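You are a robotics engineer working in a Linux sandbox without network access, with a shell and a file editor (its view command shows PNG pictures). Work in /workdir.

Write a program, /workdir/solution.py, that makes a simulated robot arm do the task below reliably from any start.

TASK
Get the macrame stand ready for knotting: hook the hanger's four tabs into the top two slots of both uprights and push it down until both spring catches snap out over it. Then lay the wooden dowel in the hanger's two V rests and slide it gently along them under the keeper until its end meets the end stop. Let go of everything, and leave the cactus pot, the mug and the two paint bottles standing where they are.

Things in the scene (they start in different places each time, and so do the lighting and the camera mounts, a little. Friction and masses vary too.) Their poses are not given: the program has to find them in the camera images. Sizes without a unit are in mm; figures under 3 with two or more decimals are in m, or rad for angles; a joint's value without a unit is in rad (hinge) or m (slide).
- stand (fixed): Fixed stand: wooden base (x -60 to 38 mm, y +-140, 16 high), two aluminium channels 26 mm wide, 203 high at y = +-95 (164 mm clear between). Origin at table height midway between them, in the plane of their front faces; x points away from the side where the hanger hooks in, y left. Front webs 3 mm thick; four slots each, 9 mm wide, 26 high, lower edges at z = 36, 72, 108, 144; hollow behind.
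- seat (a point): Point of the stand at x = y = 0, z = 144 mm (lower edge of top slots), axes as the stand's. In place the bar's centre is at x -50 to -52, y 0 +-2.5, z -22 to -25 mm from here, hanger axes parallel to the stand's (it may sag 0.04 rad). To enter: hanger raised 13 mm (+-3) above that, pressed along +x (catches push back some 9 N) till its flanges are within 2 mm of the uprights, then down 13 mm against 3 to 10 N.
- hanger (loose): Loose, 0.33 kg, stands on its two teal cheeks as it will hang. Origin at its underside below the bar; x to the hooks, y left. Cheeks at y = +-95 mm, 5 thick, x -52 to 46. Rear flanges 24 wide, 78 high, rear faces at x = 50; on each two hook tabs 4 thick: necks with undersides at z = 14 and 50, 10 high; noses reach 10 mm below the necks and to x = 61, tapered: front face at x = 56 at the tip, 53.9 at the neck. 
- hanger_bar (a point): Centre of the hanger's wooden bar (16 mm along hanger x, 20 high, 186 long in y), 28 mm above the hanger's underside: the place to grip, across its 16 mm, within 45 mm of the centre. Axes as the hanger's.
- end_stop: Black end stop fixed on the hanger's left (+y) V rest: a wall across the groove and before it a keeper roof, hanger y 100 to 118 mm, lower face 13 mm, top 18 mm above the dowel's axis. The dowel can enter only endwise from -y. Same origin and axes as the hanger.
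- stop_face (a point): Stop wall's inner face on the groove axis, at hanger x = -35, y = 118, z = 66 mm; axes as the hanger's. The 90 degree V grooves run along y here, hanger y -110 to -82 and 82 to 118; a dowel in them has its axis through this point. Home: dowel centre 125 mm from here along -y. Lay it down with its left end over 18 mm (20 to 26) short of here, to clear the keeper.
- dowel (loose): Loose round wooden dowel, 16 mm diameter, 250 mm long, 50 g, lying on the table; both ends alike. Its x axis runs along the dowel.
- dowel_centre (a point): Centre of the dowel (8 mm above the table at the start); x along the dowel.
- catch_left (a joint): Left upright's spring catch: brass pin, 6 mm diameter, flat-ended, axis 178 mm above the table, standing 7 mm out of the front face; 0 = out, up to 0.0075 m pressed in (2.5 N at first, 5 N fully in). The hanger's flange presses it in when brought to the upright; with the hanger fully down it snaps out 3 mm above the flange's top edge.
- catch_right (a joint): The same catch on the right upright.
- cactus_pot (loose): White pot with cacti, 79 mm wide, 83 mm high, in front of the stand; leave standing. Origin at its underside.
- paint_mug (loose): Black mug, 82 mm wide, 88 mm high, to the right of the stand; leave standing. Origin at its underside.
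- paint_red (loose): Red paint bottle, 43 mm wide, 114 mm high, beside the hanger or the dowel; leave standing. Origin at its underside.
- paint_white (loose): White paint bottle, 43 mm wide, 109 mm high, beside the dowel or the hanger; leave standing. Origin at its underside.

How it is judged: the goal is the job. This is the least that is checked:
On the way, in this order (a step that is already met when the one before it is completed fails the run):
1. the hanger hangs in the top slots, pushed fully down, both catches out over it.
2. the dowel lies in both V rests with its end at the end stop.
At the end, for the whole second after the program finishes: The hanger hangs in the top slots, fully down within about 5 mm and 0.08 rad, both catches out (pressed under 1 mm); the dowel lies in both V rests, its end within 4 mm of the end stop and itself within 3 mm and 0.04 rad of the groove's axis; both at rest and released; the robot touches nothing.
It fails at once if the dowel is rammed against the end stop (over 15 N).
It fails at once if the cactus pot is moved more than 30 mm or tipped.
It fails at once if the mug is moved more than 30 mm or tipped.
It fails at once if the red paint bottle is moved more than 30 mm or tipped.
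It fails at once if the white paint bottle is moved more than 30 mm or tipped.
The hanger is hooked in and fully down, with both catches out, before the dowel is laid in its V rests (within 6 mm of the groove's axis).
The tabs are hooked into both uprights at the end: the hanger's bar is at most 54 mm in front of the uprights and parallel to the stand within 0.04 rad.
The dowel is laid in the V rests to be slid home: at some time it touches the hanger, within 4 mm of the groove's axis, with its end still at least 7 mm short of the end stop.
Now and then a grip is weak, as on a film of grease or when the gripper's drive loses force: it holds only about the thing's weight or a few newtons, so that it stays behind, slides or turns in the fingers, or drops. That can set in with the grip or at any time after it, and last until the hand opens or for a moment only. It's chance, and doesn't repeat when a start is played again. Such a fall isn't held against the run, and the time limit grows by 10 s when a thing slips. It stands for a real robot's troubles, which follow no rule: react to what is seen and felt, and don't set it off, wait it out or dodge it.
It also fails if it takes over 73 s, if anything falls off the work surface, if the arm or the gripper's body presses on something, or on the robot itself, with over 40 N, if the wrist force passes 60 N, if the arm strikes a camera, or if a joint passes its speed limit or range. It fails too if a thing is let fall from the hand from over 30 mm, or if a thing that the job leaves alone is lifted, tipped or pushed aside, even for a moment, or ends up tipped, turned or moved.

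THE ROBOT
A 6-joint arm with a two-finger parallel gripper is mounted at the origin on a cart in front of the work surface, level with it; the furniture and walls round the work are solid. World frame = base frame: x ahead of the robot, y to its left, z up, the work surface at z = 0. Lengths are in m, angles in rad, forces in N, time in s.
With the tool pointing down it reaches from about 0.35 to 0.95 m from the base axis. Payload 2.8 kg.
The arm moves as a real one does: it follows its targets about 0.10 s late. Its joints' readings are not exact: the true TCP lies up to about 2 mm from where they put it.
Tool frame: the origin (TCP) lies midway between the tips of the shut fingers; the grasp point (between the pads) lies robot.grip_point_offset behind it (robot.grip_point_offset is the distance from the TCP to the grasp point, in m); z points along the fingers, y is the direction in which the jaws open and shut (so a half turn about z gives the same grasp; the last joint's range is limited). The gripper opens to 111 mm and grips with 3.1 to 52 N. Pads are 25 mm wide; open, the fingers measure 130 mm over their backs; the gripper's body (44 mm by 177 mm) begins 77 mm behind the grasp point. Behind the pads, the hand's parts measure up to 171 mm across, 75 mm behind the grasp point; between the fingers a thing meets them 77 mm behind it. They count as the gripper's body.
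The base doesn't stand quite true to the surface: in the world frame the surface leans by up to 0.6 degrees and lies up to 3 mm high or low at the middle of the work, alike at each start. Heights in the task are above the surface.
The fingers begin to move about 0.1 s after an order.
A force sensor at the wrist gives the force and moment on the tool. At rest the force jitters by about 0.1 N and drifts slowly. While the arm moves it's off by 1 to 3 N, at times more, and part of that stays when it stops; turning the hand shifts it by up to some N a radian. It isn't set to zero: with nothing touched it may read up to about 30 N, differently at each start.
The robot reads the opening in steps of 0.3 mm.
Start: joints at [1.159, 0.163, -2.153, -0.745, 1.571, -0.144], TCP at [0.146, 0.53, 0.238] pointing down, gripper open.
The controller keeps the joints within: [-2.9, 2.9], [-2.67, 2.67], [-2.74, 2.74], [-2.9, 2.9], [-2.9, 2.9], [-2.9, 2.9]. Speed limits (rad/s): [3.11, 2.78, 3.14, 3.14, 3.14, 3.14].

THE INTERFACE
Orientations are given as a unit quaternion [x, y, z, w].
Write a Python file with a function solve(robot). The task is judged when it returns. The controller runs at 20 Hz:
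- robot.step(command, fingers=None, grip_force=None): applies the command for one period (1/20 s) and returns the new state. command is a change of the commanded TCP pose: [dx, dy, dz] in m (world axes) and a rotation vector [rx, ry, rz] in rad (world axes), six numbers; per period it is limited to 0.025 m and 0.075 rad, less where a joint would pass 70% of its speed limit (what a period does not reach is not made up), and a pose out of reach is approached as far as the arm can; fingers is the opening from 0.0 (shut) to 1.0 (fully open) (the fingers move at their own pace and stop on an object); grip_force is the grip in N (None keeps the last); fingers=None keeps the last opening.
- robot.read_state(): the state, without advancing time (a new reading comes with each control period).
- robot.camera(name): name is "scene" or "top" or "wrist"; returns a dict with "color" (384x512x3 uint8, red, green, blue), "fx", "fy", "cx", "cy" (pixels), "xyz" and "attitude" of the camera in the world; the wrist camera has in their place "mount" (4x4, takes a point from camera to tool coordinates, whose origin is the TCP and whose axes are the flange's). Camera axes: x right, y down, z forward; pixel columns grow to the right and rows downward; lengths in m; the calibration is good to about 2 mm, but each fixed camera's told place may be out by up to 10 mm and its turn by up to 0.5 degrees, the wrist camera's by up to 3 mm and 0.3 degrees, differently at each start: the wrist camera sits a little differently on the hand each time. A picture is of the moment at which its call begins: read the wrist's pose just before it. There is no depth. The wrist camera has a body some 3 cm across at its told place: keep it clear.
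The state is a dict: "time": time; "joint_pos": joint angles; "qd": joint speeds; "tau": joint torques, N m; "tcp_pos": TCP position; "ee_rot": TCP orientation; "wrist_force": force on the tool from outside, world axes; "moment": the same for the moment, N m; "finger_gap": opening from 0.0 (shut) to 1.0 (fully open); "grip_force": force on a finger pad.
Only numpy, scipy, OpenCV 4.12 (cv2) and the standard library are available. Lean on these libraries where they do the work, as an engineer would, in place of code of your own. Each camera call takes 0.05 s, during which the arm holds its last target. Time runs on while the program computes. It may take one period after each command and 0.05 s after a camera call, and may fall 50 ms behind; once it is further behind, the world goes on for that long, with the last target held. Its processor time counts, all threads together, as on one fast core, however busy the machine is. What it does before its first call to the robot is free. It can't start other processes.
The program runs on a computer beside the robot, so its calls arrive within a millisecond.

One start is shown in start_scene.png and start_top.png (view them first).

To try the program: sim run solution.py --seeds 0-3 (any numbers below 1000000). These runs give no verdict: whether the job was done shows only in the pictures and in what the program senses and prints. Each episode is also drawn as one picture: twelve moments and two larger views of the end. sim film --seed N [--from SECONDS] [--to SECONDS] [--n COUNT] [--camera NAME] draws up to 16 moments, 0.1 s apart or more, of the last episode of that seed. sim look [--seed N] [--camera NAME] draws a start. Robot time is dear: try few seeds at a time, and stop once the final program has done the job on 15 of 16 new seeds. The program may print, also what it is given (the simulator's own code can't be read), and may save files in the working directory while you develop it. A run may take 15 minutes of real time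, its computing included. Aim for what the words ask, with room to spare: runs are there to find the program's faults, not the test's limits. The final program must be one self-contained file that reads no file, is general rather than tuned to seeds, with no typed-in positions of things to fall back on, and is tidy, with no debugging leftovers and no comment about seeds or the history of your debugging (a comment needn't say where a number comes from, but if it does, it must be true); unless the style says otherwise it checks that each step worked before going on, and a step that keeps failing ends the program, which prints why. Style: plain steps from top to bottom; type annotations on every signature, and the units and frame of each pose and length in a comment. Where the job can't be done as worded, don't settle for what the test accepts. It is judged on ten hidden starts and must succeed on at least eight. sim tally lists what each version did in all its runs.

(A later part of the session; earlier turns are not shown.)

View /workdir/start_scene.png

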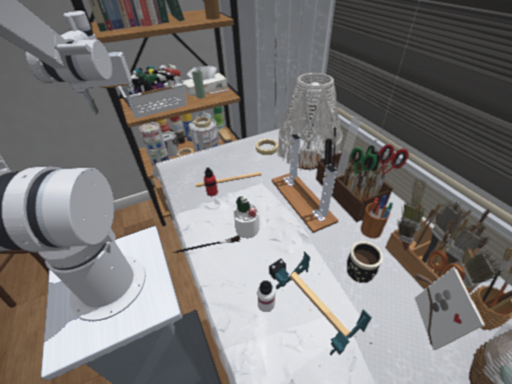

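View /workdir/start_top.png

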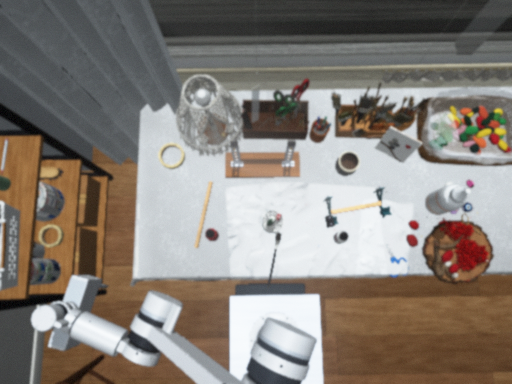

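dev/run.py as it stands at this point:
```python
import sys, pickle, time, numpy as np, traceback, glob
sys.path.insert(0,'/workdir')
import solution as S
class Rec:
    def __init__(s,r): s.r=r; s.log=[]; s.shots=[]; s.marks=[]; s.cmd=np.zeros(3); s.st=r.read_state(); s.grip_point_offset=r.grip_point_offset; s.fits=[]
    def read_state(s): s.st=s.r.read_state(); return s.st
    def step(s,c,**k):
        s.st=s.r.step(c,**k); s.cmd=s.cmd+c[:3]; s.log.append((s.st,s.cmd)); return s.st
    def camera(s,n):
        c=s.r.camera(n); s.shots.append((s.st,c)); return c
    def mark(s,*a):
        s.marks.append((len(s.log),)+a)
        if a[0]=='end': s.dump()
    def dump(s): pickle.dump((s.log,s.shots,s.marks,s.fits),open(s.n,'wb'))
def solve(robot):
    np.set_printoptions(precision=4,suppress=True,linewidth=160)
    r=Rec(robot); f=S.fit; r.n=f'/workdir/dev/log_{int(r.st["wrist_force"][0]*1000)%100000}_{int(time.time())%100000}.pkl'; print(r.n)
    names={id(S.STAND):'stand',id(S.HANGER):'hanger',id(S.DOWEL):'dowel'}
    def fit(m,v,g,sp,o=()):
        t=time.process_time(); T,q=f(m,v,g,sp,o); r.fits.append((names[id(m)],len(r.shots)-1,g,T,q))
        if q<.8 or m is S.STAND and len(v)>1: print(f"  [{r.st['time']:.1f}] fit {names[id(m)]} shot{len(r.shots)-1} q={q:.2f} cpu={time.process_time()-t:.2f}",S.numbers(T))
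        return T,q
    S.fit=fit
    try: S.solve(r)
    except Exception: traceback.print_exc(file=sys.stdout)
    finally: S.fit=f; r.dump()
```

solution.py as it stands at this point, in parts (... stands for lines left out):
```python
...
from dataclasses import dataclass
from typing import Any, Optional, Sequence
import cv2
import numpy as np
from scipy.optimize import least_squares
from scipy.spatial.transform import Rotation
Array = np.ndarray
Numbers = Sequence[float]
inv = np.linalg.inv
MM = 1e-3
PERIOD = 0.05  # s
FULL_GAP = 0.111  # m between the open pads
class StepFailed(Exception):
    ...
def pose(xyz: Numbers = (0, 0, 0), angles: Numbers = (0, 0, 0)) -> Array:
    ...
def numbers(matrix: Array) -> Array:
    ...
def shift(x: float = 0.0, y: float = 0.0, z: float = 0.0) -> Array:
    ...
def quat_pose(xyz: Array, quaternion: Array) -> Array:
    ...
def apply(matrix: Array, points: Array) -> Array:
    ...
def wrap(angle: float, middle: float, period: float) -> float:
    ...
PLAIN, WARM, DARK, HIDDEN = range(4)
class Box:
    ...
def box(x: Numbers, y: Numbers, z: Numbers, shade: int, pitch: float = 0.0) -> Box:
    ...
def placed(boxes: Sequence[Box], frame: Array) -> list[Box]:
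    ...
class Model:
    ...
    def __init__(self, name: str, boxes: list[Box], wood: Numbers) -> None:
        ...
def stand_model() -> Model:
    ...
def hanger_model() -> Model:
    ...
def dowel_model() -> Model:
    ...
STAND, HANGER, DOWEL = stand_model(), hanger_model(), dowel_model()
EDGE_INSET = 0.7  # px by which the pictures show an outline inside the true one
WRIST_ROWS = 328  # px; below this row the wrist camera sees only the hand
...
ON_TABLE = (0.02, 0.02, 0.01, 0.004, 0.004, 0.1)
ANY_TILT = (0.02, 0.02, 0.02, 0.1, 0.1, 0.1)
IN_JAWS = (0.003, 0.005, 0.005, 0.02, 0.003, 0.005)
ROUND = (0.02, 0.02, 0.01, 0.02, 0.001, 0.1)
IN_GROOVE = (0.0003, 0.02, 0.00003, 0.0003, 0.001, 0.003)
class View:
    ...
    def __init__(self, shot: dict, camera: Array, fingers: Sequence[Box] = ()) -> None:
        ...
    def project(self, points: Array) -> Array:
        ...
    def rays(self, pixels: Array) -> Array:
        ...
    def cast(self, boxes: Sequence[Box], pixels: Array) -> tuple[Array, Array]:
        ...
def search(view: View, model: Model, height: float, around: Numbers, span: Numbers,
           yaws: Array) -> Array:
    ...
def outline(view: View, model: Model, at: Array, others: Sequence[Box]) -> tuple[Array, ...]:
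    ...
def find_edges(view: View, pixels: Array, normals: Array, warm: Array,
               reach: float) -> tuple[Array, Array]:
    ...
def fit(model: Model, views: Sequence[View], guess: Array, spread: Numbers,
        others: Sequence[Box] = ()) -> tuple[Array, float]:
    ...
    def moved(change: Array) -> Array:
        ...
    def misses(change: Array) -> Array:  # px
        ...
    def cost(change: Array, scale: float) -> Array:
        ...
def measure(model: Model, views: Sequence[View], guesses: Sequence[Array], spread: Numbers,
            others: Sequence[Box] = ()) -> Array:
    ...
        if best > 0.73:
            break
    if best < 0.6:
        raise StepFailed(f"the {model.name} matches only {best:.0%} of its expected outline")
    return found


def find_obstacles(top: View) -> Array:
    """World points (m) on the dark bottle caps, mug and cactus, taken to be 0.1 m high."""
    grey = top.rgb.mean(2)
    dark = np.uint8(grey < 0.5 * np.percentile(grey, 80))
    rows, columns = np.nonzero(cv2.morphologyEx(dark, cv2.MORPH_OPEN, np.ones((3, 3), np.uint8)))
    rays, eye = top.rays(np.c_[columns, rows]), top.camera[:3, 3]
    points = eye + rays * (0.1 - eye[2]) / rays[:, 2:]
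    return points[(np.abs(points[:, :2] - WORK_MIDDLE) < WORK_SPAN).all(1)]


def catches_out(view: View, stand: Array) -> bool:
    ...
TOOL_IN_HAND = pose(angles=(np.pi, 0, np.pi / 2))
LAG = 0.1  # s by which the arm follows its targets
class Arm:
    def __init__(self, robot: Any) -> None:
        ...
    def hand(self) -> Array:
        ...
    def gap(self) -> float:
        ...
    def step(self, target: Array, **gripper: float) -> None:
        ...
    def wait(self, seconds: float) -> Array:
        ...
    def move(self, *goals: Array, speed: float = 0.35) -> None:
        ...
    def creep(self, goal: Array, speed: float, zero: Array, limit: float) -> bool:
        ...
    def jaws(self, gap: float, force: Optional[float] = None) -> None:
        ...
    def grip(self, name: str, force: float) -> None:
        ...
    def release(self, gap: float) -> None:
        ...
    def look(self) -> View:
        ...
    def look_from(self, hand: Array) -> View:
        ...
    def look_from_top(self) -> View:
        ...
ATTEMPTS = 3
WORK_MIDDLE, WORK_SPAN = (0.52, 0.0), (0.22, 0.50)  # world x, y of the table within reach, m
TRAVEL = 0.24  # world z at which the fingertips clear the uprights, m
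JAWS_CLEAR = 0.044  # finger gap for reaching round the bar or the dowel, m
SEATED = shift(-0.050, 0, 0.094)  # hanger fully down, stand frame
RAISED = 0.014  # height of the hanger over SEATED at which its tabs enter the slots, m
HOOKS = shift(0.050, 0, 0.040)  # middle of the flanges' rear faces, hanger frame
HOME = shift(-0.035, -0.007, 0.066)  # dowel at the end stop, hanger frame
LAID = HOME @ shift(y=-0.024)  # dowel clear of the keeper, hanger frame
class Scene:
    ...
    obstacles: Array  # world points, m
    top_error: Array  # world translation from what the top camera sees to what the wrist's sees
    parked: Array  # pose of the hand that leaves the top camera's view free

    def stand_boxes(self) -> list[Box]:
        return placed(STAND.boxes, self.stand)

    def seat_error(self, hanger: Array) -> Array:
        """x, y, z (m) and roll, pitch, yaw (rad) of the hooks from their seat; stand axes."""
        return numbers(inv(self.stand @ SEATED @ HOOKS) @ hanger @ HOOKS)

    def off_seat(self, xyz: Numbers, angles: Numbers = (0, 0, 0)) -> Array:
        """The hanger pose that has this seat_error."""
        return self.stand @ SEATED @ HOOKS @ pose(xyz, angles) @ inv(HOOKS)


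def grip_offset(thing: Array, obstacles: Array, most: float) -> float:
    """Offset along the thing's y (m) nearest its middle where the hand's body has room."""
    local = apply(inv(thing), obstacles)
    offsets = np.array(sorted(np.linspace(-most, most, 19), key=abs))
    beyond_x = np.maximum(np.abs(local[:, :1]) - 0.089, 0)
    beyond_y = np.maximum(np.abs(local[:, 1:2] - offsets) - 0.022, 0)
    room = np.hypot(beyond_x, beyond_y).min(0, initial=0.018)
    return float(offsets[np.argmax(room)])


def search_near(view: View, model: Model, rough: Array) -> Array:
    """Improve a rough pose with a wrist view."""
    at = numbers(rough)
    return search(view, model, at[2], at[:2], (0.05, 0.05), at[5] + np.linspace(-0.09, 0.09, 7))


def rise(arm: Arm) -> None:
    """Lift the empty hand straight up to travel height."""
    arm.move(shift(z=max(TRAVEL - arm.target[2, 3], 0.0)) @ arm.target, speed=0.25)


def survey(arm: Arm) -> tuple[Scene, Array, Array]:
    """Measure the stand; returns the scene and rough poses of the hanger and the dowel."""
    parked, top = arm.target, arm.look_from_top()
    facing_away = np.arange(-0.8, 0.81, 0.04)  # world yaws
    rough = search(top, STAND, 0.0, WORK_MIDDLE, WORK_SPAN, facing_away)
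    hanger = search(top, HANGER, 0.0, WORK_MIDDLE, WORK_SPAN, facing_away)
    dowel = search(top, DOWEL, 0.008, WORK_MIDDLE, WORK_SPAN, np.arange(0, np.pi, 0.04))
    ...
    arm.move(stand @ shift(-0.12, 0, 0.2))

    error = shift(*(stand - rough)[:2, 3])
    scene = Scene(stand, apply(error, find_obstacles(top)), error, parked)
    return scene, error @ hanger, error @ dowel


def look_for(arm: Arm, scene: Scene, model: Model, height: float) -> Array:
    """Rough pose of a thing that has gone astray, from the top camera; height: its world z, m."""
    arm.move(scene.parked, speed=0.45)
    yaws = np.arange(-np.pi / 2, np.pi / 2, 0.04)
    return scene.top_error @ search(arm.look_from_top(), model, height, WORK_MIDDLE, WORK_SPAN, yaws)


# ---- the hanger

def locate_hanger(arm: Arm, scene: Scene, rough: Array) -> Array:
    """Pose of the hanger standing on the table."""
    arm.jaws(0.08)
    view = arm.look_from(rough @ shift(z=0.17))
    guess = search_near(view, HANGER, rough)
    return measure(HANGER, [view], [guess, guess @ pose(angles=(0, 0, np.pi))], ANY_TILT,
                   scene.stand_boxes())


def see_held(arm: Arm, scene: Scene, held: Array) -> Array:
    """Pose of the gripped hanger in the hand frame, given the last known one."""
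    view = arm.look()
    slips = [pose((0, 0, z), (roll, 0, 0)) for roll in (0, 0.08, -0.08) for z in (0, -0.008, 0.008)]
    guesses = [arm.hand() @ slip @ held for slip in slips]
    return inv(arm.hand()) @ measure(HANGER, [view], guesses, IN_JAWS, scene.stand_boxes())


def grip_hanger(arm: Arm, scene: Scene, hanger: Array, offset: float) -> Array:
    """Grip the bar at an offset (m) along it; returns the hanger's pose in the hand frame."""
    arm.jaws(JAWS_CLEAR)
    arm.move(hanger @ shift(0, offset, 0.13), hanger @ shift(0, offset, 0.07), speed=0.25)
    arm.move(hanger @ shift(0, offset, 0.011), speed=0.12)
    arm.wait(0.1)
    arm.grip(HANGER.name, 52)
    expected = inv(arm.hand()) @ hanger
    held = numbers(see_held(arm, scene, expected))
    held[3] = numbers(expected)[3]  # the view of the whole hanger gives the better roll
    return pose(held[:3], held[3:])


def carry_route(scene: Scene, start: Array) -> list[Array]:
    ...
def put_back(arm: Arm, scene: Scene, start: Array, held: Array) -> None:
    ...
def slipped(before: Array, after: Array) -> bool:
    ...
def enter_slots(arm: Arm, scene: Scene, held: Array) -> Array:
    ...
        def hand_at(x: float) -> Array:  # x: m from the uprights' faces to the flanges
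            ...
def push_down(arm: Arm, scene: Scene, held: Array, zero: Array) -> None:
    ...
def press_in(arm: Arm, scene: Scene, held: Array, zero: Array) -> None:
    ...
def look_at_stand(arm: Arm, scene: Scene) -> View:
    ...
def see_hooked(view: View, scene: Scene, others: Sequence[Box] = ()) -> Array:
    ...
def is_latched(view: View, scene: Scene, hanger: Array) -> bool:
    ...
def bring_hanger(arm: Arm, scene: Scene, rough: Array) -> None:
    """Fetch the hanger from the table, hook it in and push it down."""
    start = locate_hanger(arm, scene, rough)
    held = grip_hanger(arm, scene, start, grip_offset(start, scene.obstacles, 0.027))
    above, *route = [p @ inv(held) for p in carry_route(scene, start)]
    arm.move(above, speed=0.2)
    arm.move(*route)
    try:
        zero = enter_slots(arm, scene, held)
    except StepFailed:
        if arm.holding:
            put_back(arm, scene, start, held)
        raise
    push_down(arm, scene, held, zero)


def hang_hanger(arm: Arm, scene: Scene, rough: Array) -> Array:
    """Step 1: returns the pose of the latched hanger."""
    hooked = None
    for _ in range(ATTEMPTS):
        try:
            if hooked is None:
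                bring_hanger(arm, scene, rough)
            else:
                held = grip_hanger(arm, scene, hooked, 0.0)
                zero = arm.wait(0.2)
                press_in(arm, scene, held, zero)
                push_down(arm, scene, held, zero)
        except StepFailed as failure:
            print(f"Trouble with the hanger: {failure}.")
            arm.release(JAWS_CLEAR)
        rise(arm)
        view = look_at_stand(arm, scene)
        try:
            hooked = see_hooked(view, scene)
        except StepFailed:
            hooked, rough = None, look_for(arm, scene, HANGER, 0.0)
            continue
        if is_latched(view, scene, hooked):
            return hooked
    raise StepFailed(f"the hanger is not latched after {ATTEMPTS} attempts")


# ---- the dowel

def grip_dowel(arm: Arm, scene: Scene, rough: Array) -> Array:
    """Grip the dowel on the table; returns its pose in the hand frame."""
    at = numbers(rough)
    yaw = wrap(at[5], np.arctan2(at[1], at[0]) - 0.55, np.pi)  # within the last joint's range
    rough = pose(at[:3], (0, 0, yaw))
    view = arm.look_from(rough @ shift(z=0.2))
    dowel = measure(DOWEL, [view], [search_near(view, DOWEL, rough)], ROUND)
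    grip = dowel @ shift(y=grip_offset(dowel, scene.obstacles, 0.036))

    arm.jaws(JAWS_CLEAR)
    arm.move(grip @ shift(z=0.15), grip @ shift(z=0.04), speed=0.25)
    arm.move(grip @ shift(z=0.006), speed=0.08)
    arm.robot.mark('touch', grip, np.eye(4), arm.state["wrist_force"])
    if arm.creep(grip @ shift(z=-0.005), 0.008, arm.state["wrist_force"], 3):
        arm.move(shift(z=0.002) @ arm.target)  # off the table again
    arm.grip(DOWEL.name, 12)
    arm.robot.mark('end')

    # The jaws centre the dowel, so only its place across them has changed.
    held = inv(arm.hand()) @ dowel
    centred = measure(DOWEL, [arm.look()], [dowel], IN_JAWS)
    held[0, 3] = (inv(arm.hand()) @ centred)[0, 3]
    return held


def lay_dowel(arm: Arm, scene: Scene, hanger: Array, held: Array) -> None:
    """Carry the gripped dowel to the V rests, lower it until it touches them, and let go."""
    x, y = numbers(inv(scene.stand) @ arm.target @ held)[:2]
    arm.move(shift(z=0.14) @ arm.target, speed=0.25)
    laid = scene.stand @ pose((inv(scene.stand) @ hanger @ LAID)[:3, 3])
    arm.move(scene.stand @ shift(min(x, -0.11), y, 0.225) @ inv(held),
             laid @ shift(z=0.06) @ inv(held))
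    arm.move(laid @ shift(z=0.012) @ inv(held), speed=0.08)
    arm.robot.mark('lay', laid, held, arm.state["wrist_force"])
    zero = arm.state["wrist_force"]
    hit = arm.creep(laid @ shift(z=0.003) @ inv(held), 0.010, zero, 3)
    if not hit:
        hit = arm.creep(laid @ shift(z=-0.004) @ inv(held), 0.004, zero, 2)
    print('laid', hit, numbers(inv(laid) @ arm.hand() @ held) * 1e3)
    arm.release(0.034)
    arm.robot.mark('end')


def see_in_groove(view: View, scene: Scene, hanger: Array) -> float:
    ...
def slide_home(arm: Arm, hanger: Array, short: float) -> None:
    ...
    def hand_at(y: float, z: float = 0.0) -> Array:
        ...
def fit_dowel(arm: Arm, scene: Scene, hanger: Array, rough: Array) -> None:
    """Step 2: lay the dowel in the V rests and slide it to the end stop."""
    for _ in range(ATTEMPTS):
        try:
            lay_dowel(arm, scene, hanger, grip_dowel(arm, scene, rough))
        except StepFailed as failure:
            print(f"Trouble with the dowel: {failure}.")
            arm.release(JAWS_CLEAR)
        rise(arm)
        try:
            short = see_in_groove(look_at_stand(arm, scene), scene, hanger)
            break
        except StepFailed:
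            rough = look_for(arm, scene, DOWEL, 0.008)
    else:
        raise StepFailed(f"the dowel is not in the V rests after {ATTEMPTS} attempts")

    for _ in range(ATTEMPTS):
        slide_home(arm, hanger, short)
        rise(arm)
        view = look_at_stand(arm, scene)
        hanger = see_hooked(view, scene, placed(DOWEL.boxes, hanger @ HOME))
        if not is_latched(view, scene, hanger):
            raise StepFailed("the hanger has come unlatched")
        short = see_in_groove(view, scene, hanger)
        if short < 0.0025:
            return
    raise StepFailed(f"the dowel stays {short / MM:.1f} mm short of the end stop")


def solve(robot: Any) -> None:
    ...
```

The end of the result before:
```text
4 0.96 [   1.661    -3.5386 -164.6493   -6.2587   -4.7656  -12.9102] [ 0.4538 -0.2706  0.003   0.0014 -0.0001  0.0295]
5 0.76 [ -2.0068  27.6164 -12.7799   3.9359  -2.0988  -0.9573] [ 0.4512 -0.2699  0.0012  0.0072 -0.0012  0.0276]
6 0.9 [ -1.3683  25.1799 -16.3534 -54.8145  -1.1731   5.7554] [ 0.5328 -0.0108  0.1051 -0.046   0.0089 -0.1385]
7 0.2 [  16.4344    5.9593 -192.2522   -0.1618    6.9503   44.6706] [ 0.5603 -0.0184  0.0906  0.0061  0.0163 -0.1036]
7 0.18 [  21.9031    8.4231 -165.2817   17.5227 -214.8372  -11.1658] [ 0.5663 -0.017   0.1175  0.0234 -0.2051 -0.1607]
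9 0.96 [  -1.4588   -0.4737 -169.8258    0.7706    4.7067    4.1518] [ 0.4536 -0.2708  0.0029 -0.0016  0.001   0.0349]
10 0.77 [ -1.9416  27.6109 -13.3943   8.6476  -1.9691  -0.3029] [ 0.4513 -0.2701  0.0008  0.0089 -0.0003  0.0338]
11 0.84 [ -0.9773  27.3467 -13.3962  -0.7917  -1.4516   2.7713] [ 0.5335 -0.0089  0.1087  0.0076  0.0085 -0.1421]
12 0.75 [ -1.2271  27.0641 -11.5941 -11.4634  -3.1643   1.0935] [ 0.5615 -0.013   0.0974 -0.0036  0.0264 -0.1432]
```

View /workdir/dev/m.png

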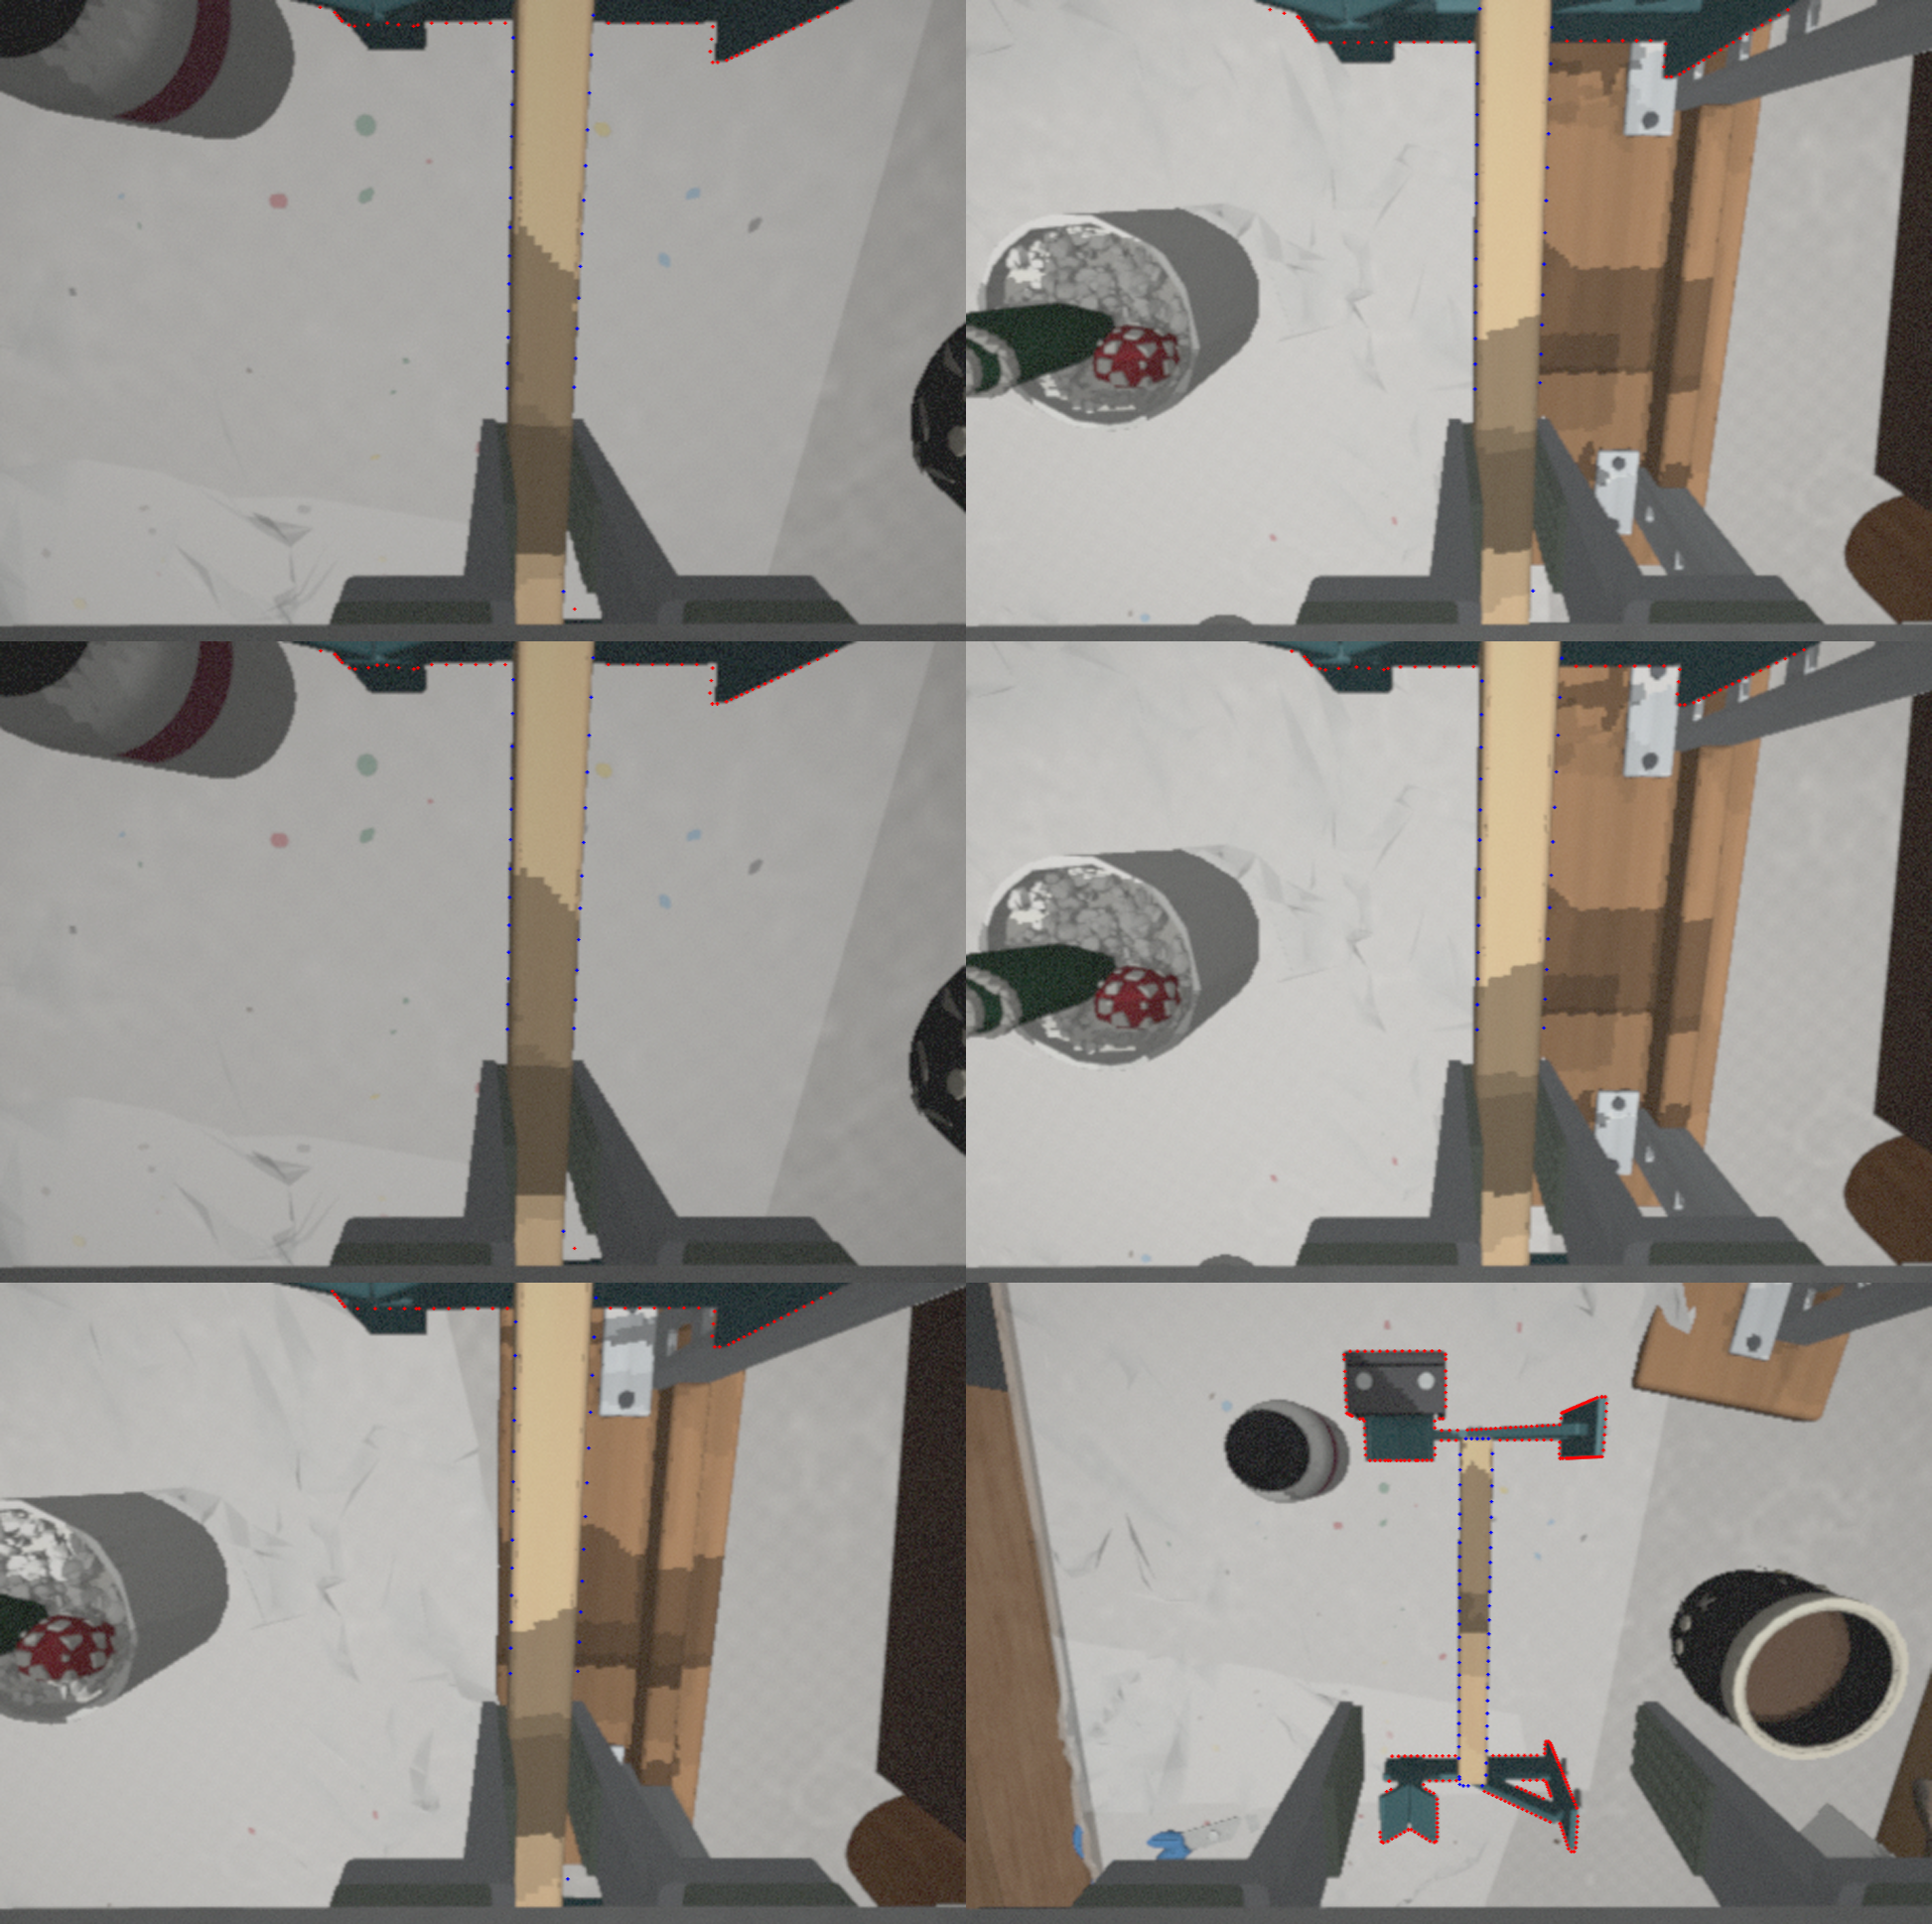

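```bash
cd /workdir; python3 - <<'E'
s=open('solution.py').read()
def rep(a,b):
    global s
    assert s.count(a)==1,(s.count(a),a); s=s.replace(a,b)
rep('''def find_obstacles(''','''def dowel_ends(view: View, dowel: Array) -> tuple[float, float]:
    """Where the wood ends along a dowel pose's y (m); infinite where it leaves the picture."""
    ys = np.arange(-0.18, 0.18, 0.5 * MM)
    pixels = view.project(apply(dowel, np.c_[0 * ys, ys, 0 * ys + 0.008]))  # along its top
    red, _, blue = cv2.remap(view.rgb, np.float32(pixels[None]), None, cv2.INTER_LINEAR)[0].T
    tint, seed = (red - blue) / (red + blue + 1), np.searchsorted(ys, 0.06)
    seen = (pixels[:, 1] > 1) & (pixels[:, 1] < WRIST_ROWS)
    breaks = np.flatnonzero(~seen | (tint < 0.5 * np.median(tint[seed - 60:seed + 60])))
    low, high = breaks[breaks < seed].max(initial=0), breaks[breaks > seed].min(initial=len(ys) - 1)
    return ys[low] if seen[low] else -np.inf, ys[high] if seen[high] else np.inf


def find_obstacles(''')
a=s.index("def grip_offset("); b=s.index("def rise(")
s=s[:a]+'''def search_near(view: View, model: Model, rough: Array) -> Array:
    """Improve a rough pose with a wrist view."""
    at = numbers(rough)
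    return search(view, model, at[2], at[:2], (0.06, 0.06), at[5] + np.arange(-0.3, 0.31, 0.03))


def under_hand(arm: Arm, height: float) -> Array:
    """Level pose below the hand at a world z (m): where a thing that it lost should be."""
    x, y, _, _, _, yaw = numbers(arm.target)
    return pose((x, y, height), (0, 0, yaw))


'''+s[b:]
a=s.index("def look_for("); b=s.index("def see_held")
s=s[:a]+'''def look_for(arm: Arm, scene: Scene, model: Model, height: float) -> Array:
    """Rough pose of a thing that has gone astray, from the top camera; height: its world z, m."""
    rise(arm)
    arm.move(scene.parked, speed=0.45)
    yaws = np.arange(-np.pi / 2, np.pi / 2, 0.04)
    return scene.top_error @ search(arm.look_from_top(), model, height, WORK_MIDDLE, WORK_SPAN, yaws)


# ---- the hanger

def locate_hanger(arm: Arm, scene: Scene, rough: Array) -> Array:
    """Pose of the hanger standing near a rough pose."""
    arm.jaws(0.08)
    view = arm.look_from(rough @ shift(z=0.17))
    guess = search_near(view, HANGER, rough)
    return measure(HANGER, [view], [guess], ANY_TILT, scene.stand_boxes())


'''+s[b:]
rep('''def grip_hanger(arm: Arm, scene: Scene, hanger: Array, offset: float) -> Array:
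    """Grip the bar at an offset (m) along it; returns the hanger's pose in the hand frame."""''','''def grip_hanger(arm: Arm, scene: Scene, hanger: Array) -> Array:
    """Grip the middle of the bar; returns the hanger's pose in the hand frame."""''')
rep("hanger @ shift(0, offset, 0.13), hanger @ shift(0, offset, 0.07)","hanger @ shift(z=0.13), hanger @ shift(z=0.07)")
rep("hanger @ shift(0, offset, 0.011)","hanger @ shift(z=0.011)")
rep('''    start = locate_hanger(arm, scene, rough)
    held = grip_hanger(arm, scene, start, grip_offset(start, scene.obstacles, 0.027))
''','''    try:
        start = locate_hanger(arm, scene, rough)
    except StepFailed:
        start = locate_hanger(arm, scene, look_for(arm, scene, HANGER, 0.0))
    held = grip_hanger(arm, scene, start)
''')
rep("grip_hanger(arm, scene, hooked, 0.0)","grip_hanger(arm, scene, hooked)")
rep('''        rise(arm)
        view = look_at_stand(arm, scene)
        try:
            hooked = see_hooked(view, scene)
        except StepFailed:
            hooked, rough = None, look_for(arm, scene, HANGER, 0.0)
            continue
''','''        hooked, rough = None, under_hand(arm, 0.0)
        rise(arm)
        if not scene.is_near(rough):
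            continue
        view = look_at_stand(arm, scene)
        try:
            hooked = see_hooked(view, scene)
        except StepFailed:
            continue
''')
rep('''    def seat_error(''','''    def is_near(self, thing: Array) -> bool:
        """Whether a pose is above or below the place of the hooked hanger."""
        return bool(np.linalg.norm(self.seat_error(thing)[:2]) < 0.07)

    def seat_error(''')
a=s.index("def grip_dowel("); b=s.index("    laid = scene.stand @ pose(")
s=s[:a]+'''def locate_dowel(arm: Arm, rough: Array) -> tuple[Array, float, float]:
    """Pose of the dowel lying near a rough pose, and the y (m) in it of its two visible ends.

    Crumpled paper can hide an end, so its height comes from two views, not from its length.
    """
    at = numbers(rough)
    yaw = wrap(at[5], np.arctan2(at[1], at[0]) - 0.55, np.pi)  # within the last joint's range
    rough = pose(at[:3], (0, 0, yaw))
    arm.jaws(FULL_GAP)
    views = [arm.look_from(rough @ shift(0.03, 0, 0.22))]
    dowel = measure(DOWEL, views, [search_near(views[0], DOWEL, rough)], LEVEL)
    views.append(arm.look_from(dowel @ shift(-0.045, 0, 0.2)))
    dowel = measure(DOWEL, views, [dowel], ROUND)
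    low, high = dowel_ends(views[1], dowel)
    print('dowel', numbers(dowel), low, high, high - low)
    if not 0.2 < high - low < 0.26:
        raise StepFailed("the dowel's ends cannot be made out")
    return dowel, low, high


def clear_grip(dowel: Array, obstacles: Array, wanted: float) -> float:
    """The y (m) on the dowel nearest to wanted at which the hand's body has room."""
    local = apply(inv(dowel), obstacles)
    places = wanted + np.array(sorted(np.linspace(-0.036, 0.036, 19), key=abs))
    beyond_x = np.maximum(np.abs(local[:, :1]) - 0.089, 0)
    beyond_y = np.maximum(np.abs(local[:, 1:2] - places) - 0.022, 0)
    room = np.hypot(beyond_x, beyond_y).min(0, initial=0.015)
    return float(places[np.argmax(room)])


def pick_dowel(arm: Arm, scene: Scene, rough: Array) -> Array:
    """Grip and lift the dowel; returns its pose in the hand frame."""
    try:
        dowel, low, high = locate_dowel(arm, rough)
    except StepFailed:
        dowel, low, high = locate_dowel(arm, look_for(arm, scene, DOWEL, 0.008))
    # If an end is hidden, grip where the wrist camera will see the +y end once it is lifted.
    wanted = (low + high) / 2 if high - low > 0.246 else high - 0.11
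    grip = dowel @ shift(y=clear_grip(dowel, scene.obstacles, wanted))

    arm.jaws(JAWS_CLEAR)
    arm.move(grip @ shift(z=0.15), grip @ shift(z=0.04), speed=0.25)
    arm.move(grip @ shift(z=0.007), speed=0.08)
    arm.robot.mark('touch', grip, np.eye(4), arm.state["wrist_force"])
    if arm.creep(grip @ shift(z=-0.005), 0.008, arm.state["wrist_force"], 3):
        print('TOUCHED', numbers(inv(grip) @ arm.hand()))
        arm.move(shift(z=0.002) @ arm.target)  # off the table again
    arm.grip(DOWEL.name, 12)
    arm.robot.mark('end')
    held = inv(arm.hand()) @ dowel
    arm.move(shift(z=0.14) @ arm.target, speed=0.25)

    view, dowel = arm.look(), arm.hand() @ held
    across = (inv(dowel) @ measure(DOWEL, [view], [dowel], IN_JAWS))[0, 3]  # the jaws centre it
    end = dowel_ends(view, dowel @ shift(x=across))[1]
    print('in hand', numbers(held), across, end)
    return held @ shift(across, end - 0.125 if np.isfinite(end) else low + 0.125)


def lay_dowel(arm: Arm, scene: Scene, hanger: Array, held: Array) -> None:
    """Carry the lifted dowel to the V rests, lower it until it touches them, and let go."""
    x, y = numbers(inv(scene.stand) @ arm.target @ held)[:2]
'''+s[b:]
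rep("grip_dowel(arm, scene, rough))","pick_dowel(arm, scene, rough))")
rep('''        rise(arm)
        try:
            short = see_in_groove(look_at_stand(arm, scene), scene, hanger)
            break
        except StepFailed:
            rough = look_for(arm, scene, DOWEL, 0.008)
''','''        rough = under_hand(arm, 0.008)
        rise(arm)
        if not scene.is_near(rough):
            continue
        try:
            short = see_in_groove(look_at_stand(arm, scene), scene, hanger)
            break
        except StepFailed as failure:
            print(f"Trouble with the dowel: {failure}.")
''')
rep("ROUND = (","LEVEL = (0.02, 0.02, 0.0003, 0.001, 0.001, 0.1)\nROUND = (")
open('solution.py','w').write(s)
E
cat > dev/inj.py <<'E'
# development only: lose the held thing at a chosen place to exercise the recovery code
import sys; sys.path.insert(0,'/workdir'); sys.path.insert(0,'/workdir/dev')
import run, numpy as np, json
CFG=json.load(open('/workdir/dev/inj.json'))
class Inj(run.Rec):
    t0=None; n=0; grips=0; was=False; want=1.; f=None
    def step(s,c,fingers=None,grip_force=None):
        if fingers is not None: s.want=fingers
        if grip_force is not None: s.f=grip_force
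        key=str(int(s.log[0][0]['wrist_force'][0]>0)) if s.log else '0'
        if s.t0 is None and s.st['grip_force']>CFG['force']*.9 and s.f==CFG['force']: s.t0=s.st['time']
        if s.t0 is not None and s.n<8 and s.st['time']>s.t0+CFG['after'] and s.want==0:
            if s.n==0: print('INJECT',s.st['time'],s.st['tcp_pos'])
            s.n+=1; return super().step(c,fingers=.165)
        return super().step(c,fingers=s.want,grip_force=grip_force)
def solve(robot):
    run.Rec=Inj; run.solve(robot)
E
sim run dev/run.py --seeds 9 | grep -v drawn;  echo '{"force":52,"after":1.7}' > dev/inj.json; sim run dev/inj.py --seeds 13; echo '{"force":52,"after":3.6}' > dev/inj.json; sim run dev/inj.py --seeds 14
```

```text
seed 9: ran (43.67 s, 0.47 s of it while the program computed)
  peaks (forces smoothed over 0.04 s; joint_speed as a share of its limit): {'wrist_N': 32.6, 'joint_speed': 0.37}
  printed:
    /workdir/dev/log_91630_20028.pkl
      [4.9] fit stand shot3 q=0.91 cpu=0.10 [ 0.6423 -0.0265  0.001   0.0105  0.0089  0.1131]
    in [-1.8094  0.4836 13.7308  2.4591 -3.6311 -0.6294]
    down [-1.3767  0.5897 -0.7508  2.1156 15.9776  0.1984]
      [18.1] fit hanger shot7 q=0.80 cpu=0.08 [ 0.5909 -0.033   0.0963  0.0119  0.0223  0.112 ]
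    seen [-2.0795  0.2334  0.1289  1.4965 13.372  -1.1845]
    latched? [ -1.4155   1.0606   1.5196  -3.899  -33.4708  -0.2245]
    dowel [ 0.4224  0.2674  0.0134  0.0041 -0.     -0.1602] -0.10549999999999993 0.12500000000000028 0.2305000000000002
    in hand [-0.     -0.0153  0.0047 -0.0012 -0.0002  0.0001] 0.00041802916909822185 0.12350000000000028
    laid True [ 0.1664  0.1314  0.8763  1.2207 -0.3709 -0.3751]
    groove -0.46325834012050926 -22.526811047888312 0.0015747761743756636
    slid True [ 0.2346 -1.6867  0.7024  1.0702 -0.3612 -0.1492]
    latched? [ -1.4383   1.2048   1.3821  -5.7054 -34.4526  -0.5446]
    groove -0.4973848134154357 0.8279975154061869 0.0007430070061682059
    Done: the hanger is latched and the dowel lies at the end stop.
1 run
seed 13: ran (10.4 s, 0.4 s of it while the program computed)
  peaks (forces smoothed over 0.04 s; joint_speed as a share of its limit): {'wrist_N': 2.92, 'joint_speed': 0.34}
  printed:
    /workdir/dev/log_96142_20107.pkl
      [4.7] fit stand shot3 q=0.93 cpu=0.12 [ 0.6429  0.0245  0.0021  0.0098  0.01   -0.0933]
    Traceback (most recent call last):
      File "/workdir/dev/run.py", line 24, in solve
        try: S.solve(r)
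             ~~~~~~~^^^
      File "/workdir/solution.py", line 872, in solve
        hanger = hang_hanger(arm, scene, hanger)
      File "/workdir/solution.py", line 703, in hang_hanger
        bring_hanger(arm, scene, rough)
        ~~~~~~~~~~~~^^^^^^^^^^^^^^^^^^^
      File "/workdir/solution.py", line 684, in bring_hanger
        held = grip_hanger(arm, scene, start)
      File "/workdir/solution.py", line 575, in grip_hanger
        arm.grip(HANGER.name, 52)
        ~~~~~~~~^^^^^^^^^^^^^^^^^
      File "/workdir/solution.py", line 435, in grip
        self.wait(0.1)
        ~~~~~~~~~^^^^^
      File "/workdir/solution.py", line 385, in wait
        self.step(self.target)
        ~~~~~~~~~^^^^^^^^^^^^^
      File "/workdir/solution.py", line 375, in step
        self.state = self.robot.step(np.r_[target[:3, 3] - self.target[:3, 3], turn], **gripper)
                     ~~~~~~~~~~~~~~~^^^^^^^^^^^^^^^^^^^^^^^^^^^^^^^^^^^^^^^^^^^^^^^^^^^^^^^^^^^^
      File "/workdir/dev/inj.py", line 12, in step
        if s.t0 is not None and s.n<8 and s.st['time']>s.t0+CFG['after'] and s.want==0:
                                ^^^^^
    TypeError: '<' not supported between instances of 'str' and 'int'
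seed 13 drawn, picture: /workdir/pics/film_20_13.png
1 run
seed 14: ran (10.61 s, 0.51 s of it while the program computed)
  peaks (forces smoothed over 0.04 s; joint_speed as a share of its limit): {'wrist_N': 3.5, 'joint_speed': 0.31}
  printed:
    /workdir/dev/log_10313_20142.pkl
      [4.8] fit stand shot3 q=0.92 cpu=0.12 [ 0.645   0.0145  0.0008  0.0098  0.0128 -0.0606]
    Traceback (most recent call last):
      File "/workdir/dev/run.py", line 24, in solve
        try: S.solve(r)
             ~~~~~~~^^^
      File "/workdir/solution.py", line 872, in solve
        hanger = hang_hanger(arm, scene, hanger)
      File "/workdir/solution.py", line 703, in hang_hanger
        bring_hanger(arm, scene, rough)
        ~~~~~~~~~~~~^^^^^^^^^^^^^^^^^^^
      File "/workdir/solution.py", line 684, in bring_hanger
        held = grip_hanger(arm, scene, start)
      File "/workdir/solution.py", line 575, in grip_hanger
        arm.grip(HANGER.name, 52)
        ~~~~~~~~^^^^^^^^^^^^^^^^^
      File "/workdir/solution.py", line 435, in grip
        self.wait(0.1)
        ~~~~~~~~~^^^^^
      File "/workdir/solution.py", line 385, in wait
        self.step(self.target)
        ~~~~~~~~~^^^^^^^^^^^^^
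      File "/workdir/solution.py", line 375, in step
        self.state = self.robot.step(np.r_[target[:3, 3] - self.target[:3, 3], turn], **gripper)
                     ~~~~~~~~~~~~~~~^^^^^^^^^^^^^^^^^^^^^^^^^^^^^^^^^^^^^^^^^^^^^^^^^^^^^^^^^^^^
      File "/workdir/dev/inj.py", line 12, in step
        if s.t0 is not None and s.n<8 and s.st['time']>s.t0+CFG['after'] and s.want==0:
                                ^^^^^
    TypeError: '<' not supported between instances of 'str' and 'int'
seed 14 drawn, picture: /workdir/pics/film_21_14.png
1 run
```

```bash
cd /workdir; wc solution.py; grep -n "^def \|^class " solution.py | wc -l;  grep -n "^def \|^class " solution.py | awk '{print $2}' | sort | uniq -d; sed -i 's/n=0; grips/k=0; grips/; s/s\.n<8/s.k<8/; s/s\.n==0/s.k==0/; s/s\.n+=1/s.k+=1/' dev/inj.py;  echo '{"force":52,"after":1.7}' > dev/inj.json; sim run dev/inj.py --seeds 13; echo '{"force":52,"after":3.6}' > dev/inj.json; sim run dev/inj.py --seeds 14
```

```text
  877  5275 40153 solution.py
52
seed 13: ran (56.83 s, 0.78 s of it while the program computed)
  peaks (forces smoothed over 0.04 s; joint_speed as a share of its limit): {'wrist_N': 32.6, 'joint_speed': 0.41}
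  printed:
    /workdir/dev/log_96142_20185.pkl
      [4.8] fit stand shot3 q=0.93 cpu=0.15 [ 0.6429  0.0245  0.0021  0.0099  0.0099 -0.0933]
    INJECT 10.9 [0.4528 0.2742 0.1622]
    Trouble with the hanger: the hanger is not between the fingers.
    in [-1.8313  0.4739 13.7603  1.2739 -3.6372  0.4564]
    down [-1.4112  0.35   -0.6893  1.2706 15.9731  0.3726]
      [29.4] fit hanger shot11 q=0.80 cpu=0.06 [ 0.5915  0.0284  0.0974  0.0091  0.0233 -0.0951]
    seen [-1.9434 -0.0046  0.1902 -0.7758 13.3182 -1.878 ]
    latched? [ -1.5125   0.7314   1.5214  -1.0867 -31.8409  -0.9826]
    dowel [ 0.4261 -0.2543  0.0105 -0.0046 -0.     -1.7314] -0.12449999999999994 0.12500000000000028 0.24950000000000022
    in hand [ 0.0005 -0.0002  0.0047 -0.001  -0.     -0.    ] 3.1387903733692823e-05 inf
    laid True [ 0.1179  0.4068  0.3665  1.4161 -0.3791 -0.0069]
    groove -0.44810231065972594 -24.081323406583305 0.0007460878255972643
    slid True [ 0.074  -1.4107  0.5752  1.1895  0.0757 -0.3091]
    latched? [ -1.5719   0.853    1.7293  -3.5072 -34.8263  -1.1922]
    groove -0.38254516080804546 1.3325912194777079 0.00020947903764759976
    Done: the hanger is latched and the dowel lies at the end stop.
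seed 13 drawn, picture: /workdir/pics/film_22_13.png
1 run
seed 14: ran (30.9 s, 0.75 s of it while the program computed)
  peaks (forces smoothed over 0.04 s; joint_speed as a share of its limit): {'wrist_N': 4.87, 'joint_speed': 0.39}
  printed:
    /workdir/dev/log_10313_20289.pkl
      [4.7] fit stand shot3 q=0.92 cpu=0.15 [ 0.6449  0.0145  0.0008  0.0098  0.0128 -0.0604]
    INJECT 12.8917 [0.5671 0.0193 0.1209]
    Trouble with the hanger: the hanger is not between the fingers.
      [15.7] fit hanger shot7 q=0.20 cpu=0.08 [ 0.6002  0.0002  0.0641 -0.3102  0.0115 -0.0107]
      [15.7] fit hanger shot7 q=0.19 cpu=0.07 [ 0.596   0.0061  0.0735 -0.2455 -0.0259 -0.0501]
      [22.0] fit hanger shot10 q=0.25 cpu=0.08 [ 0.4832  0.019   0.0329  0.0759  0.1623 -0.0297]
    Trouble with the hanger: the hanger matches only 25% of its expected outline.
      [23.7] fit hanger shot11 q=0.25 cpu=0.07 [ 0.4827  0.0189  0.0331  0.1189  0.1774 -0.0217]
      [28.8] fit hanger shot13 q=0.25 cpu=0.07 [ 0.4834  0.0185  0.0271  0.1341  0.1635 -0.0162]
    Trouble with the hanger: the hanger matches only 25% of its expected outline.
    Stopped: the hanger is not latched after 3 attempts.
seed 14 drawn, picture: /workdir/pics/film_23_14.png
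1 run
```

View /workdir/pics/film_23_14.png

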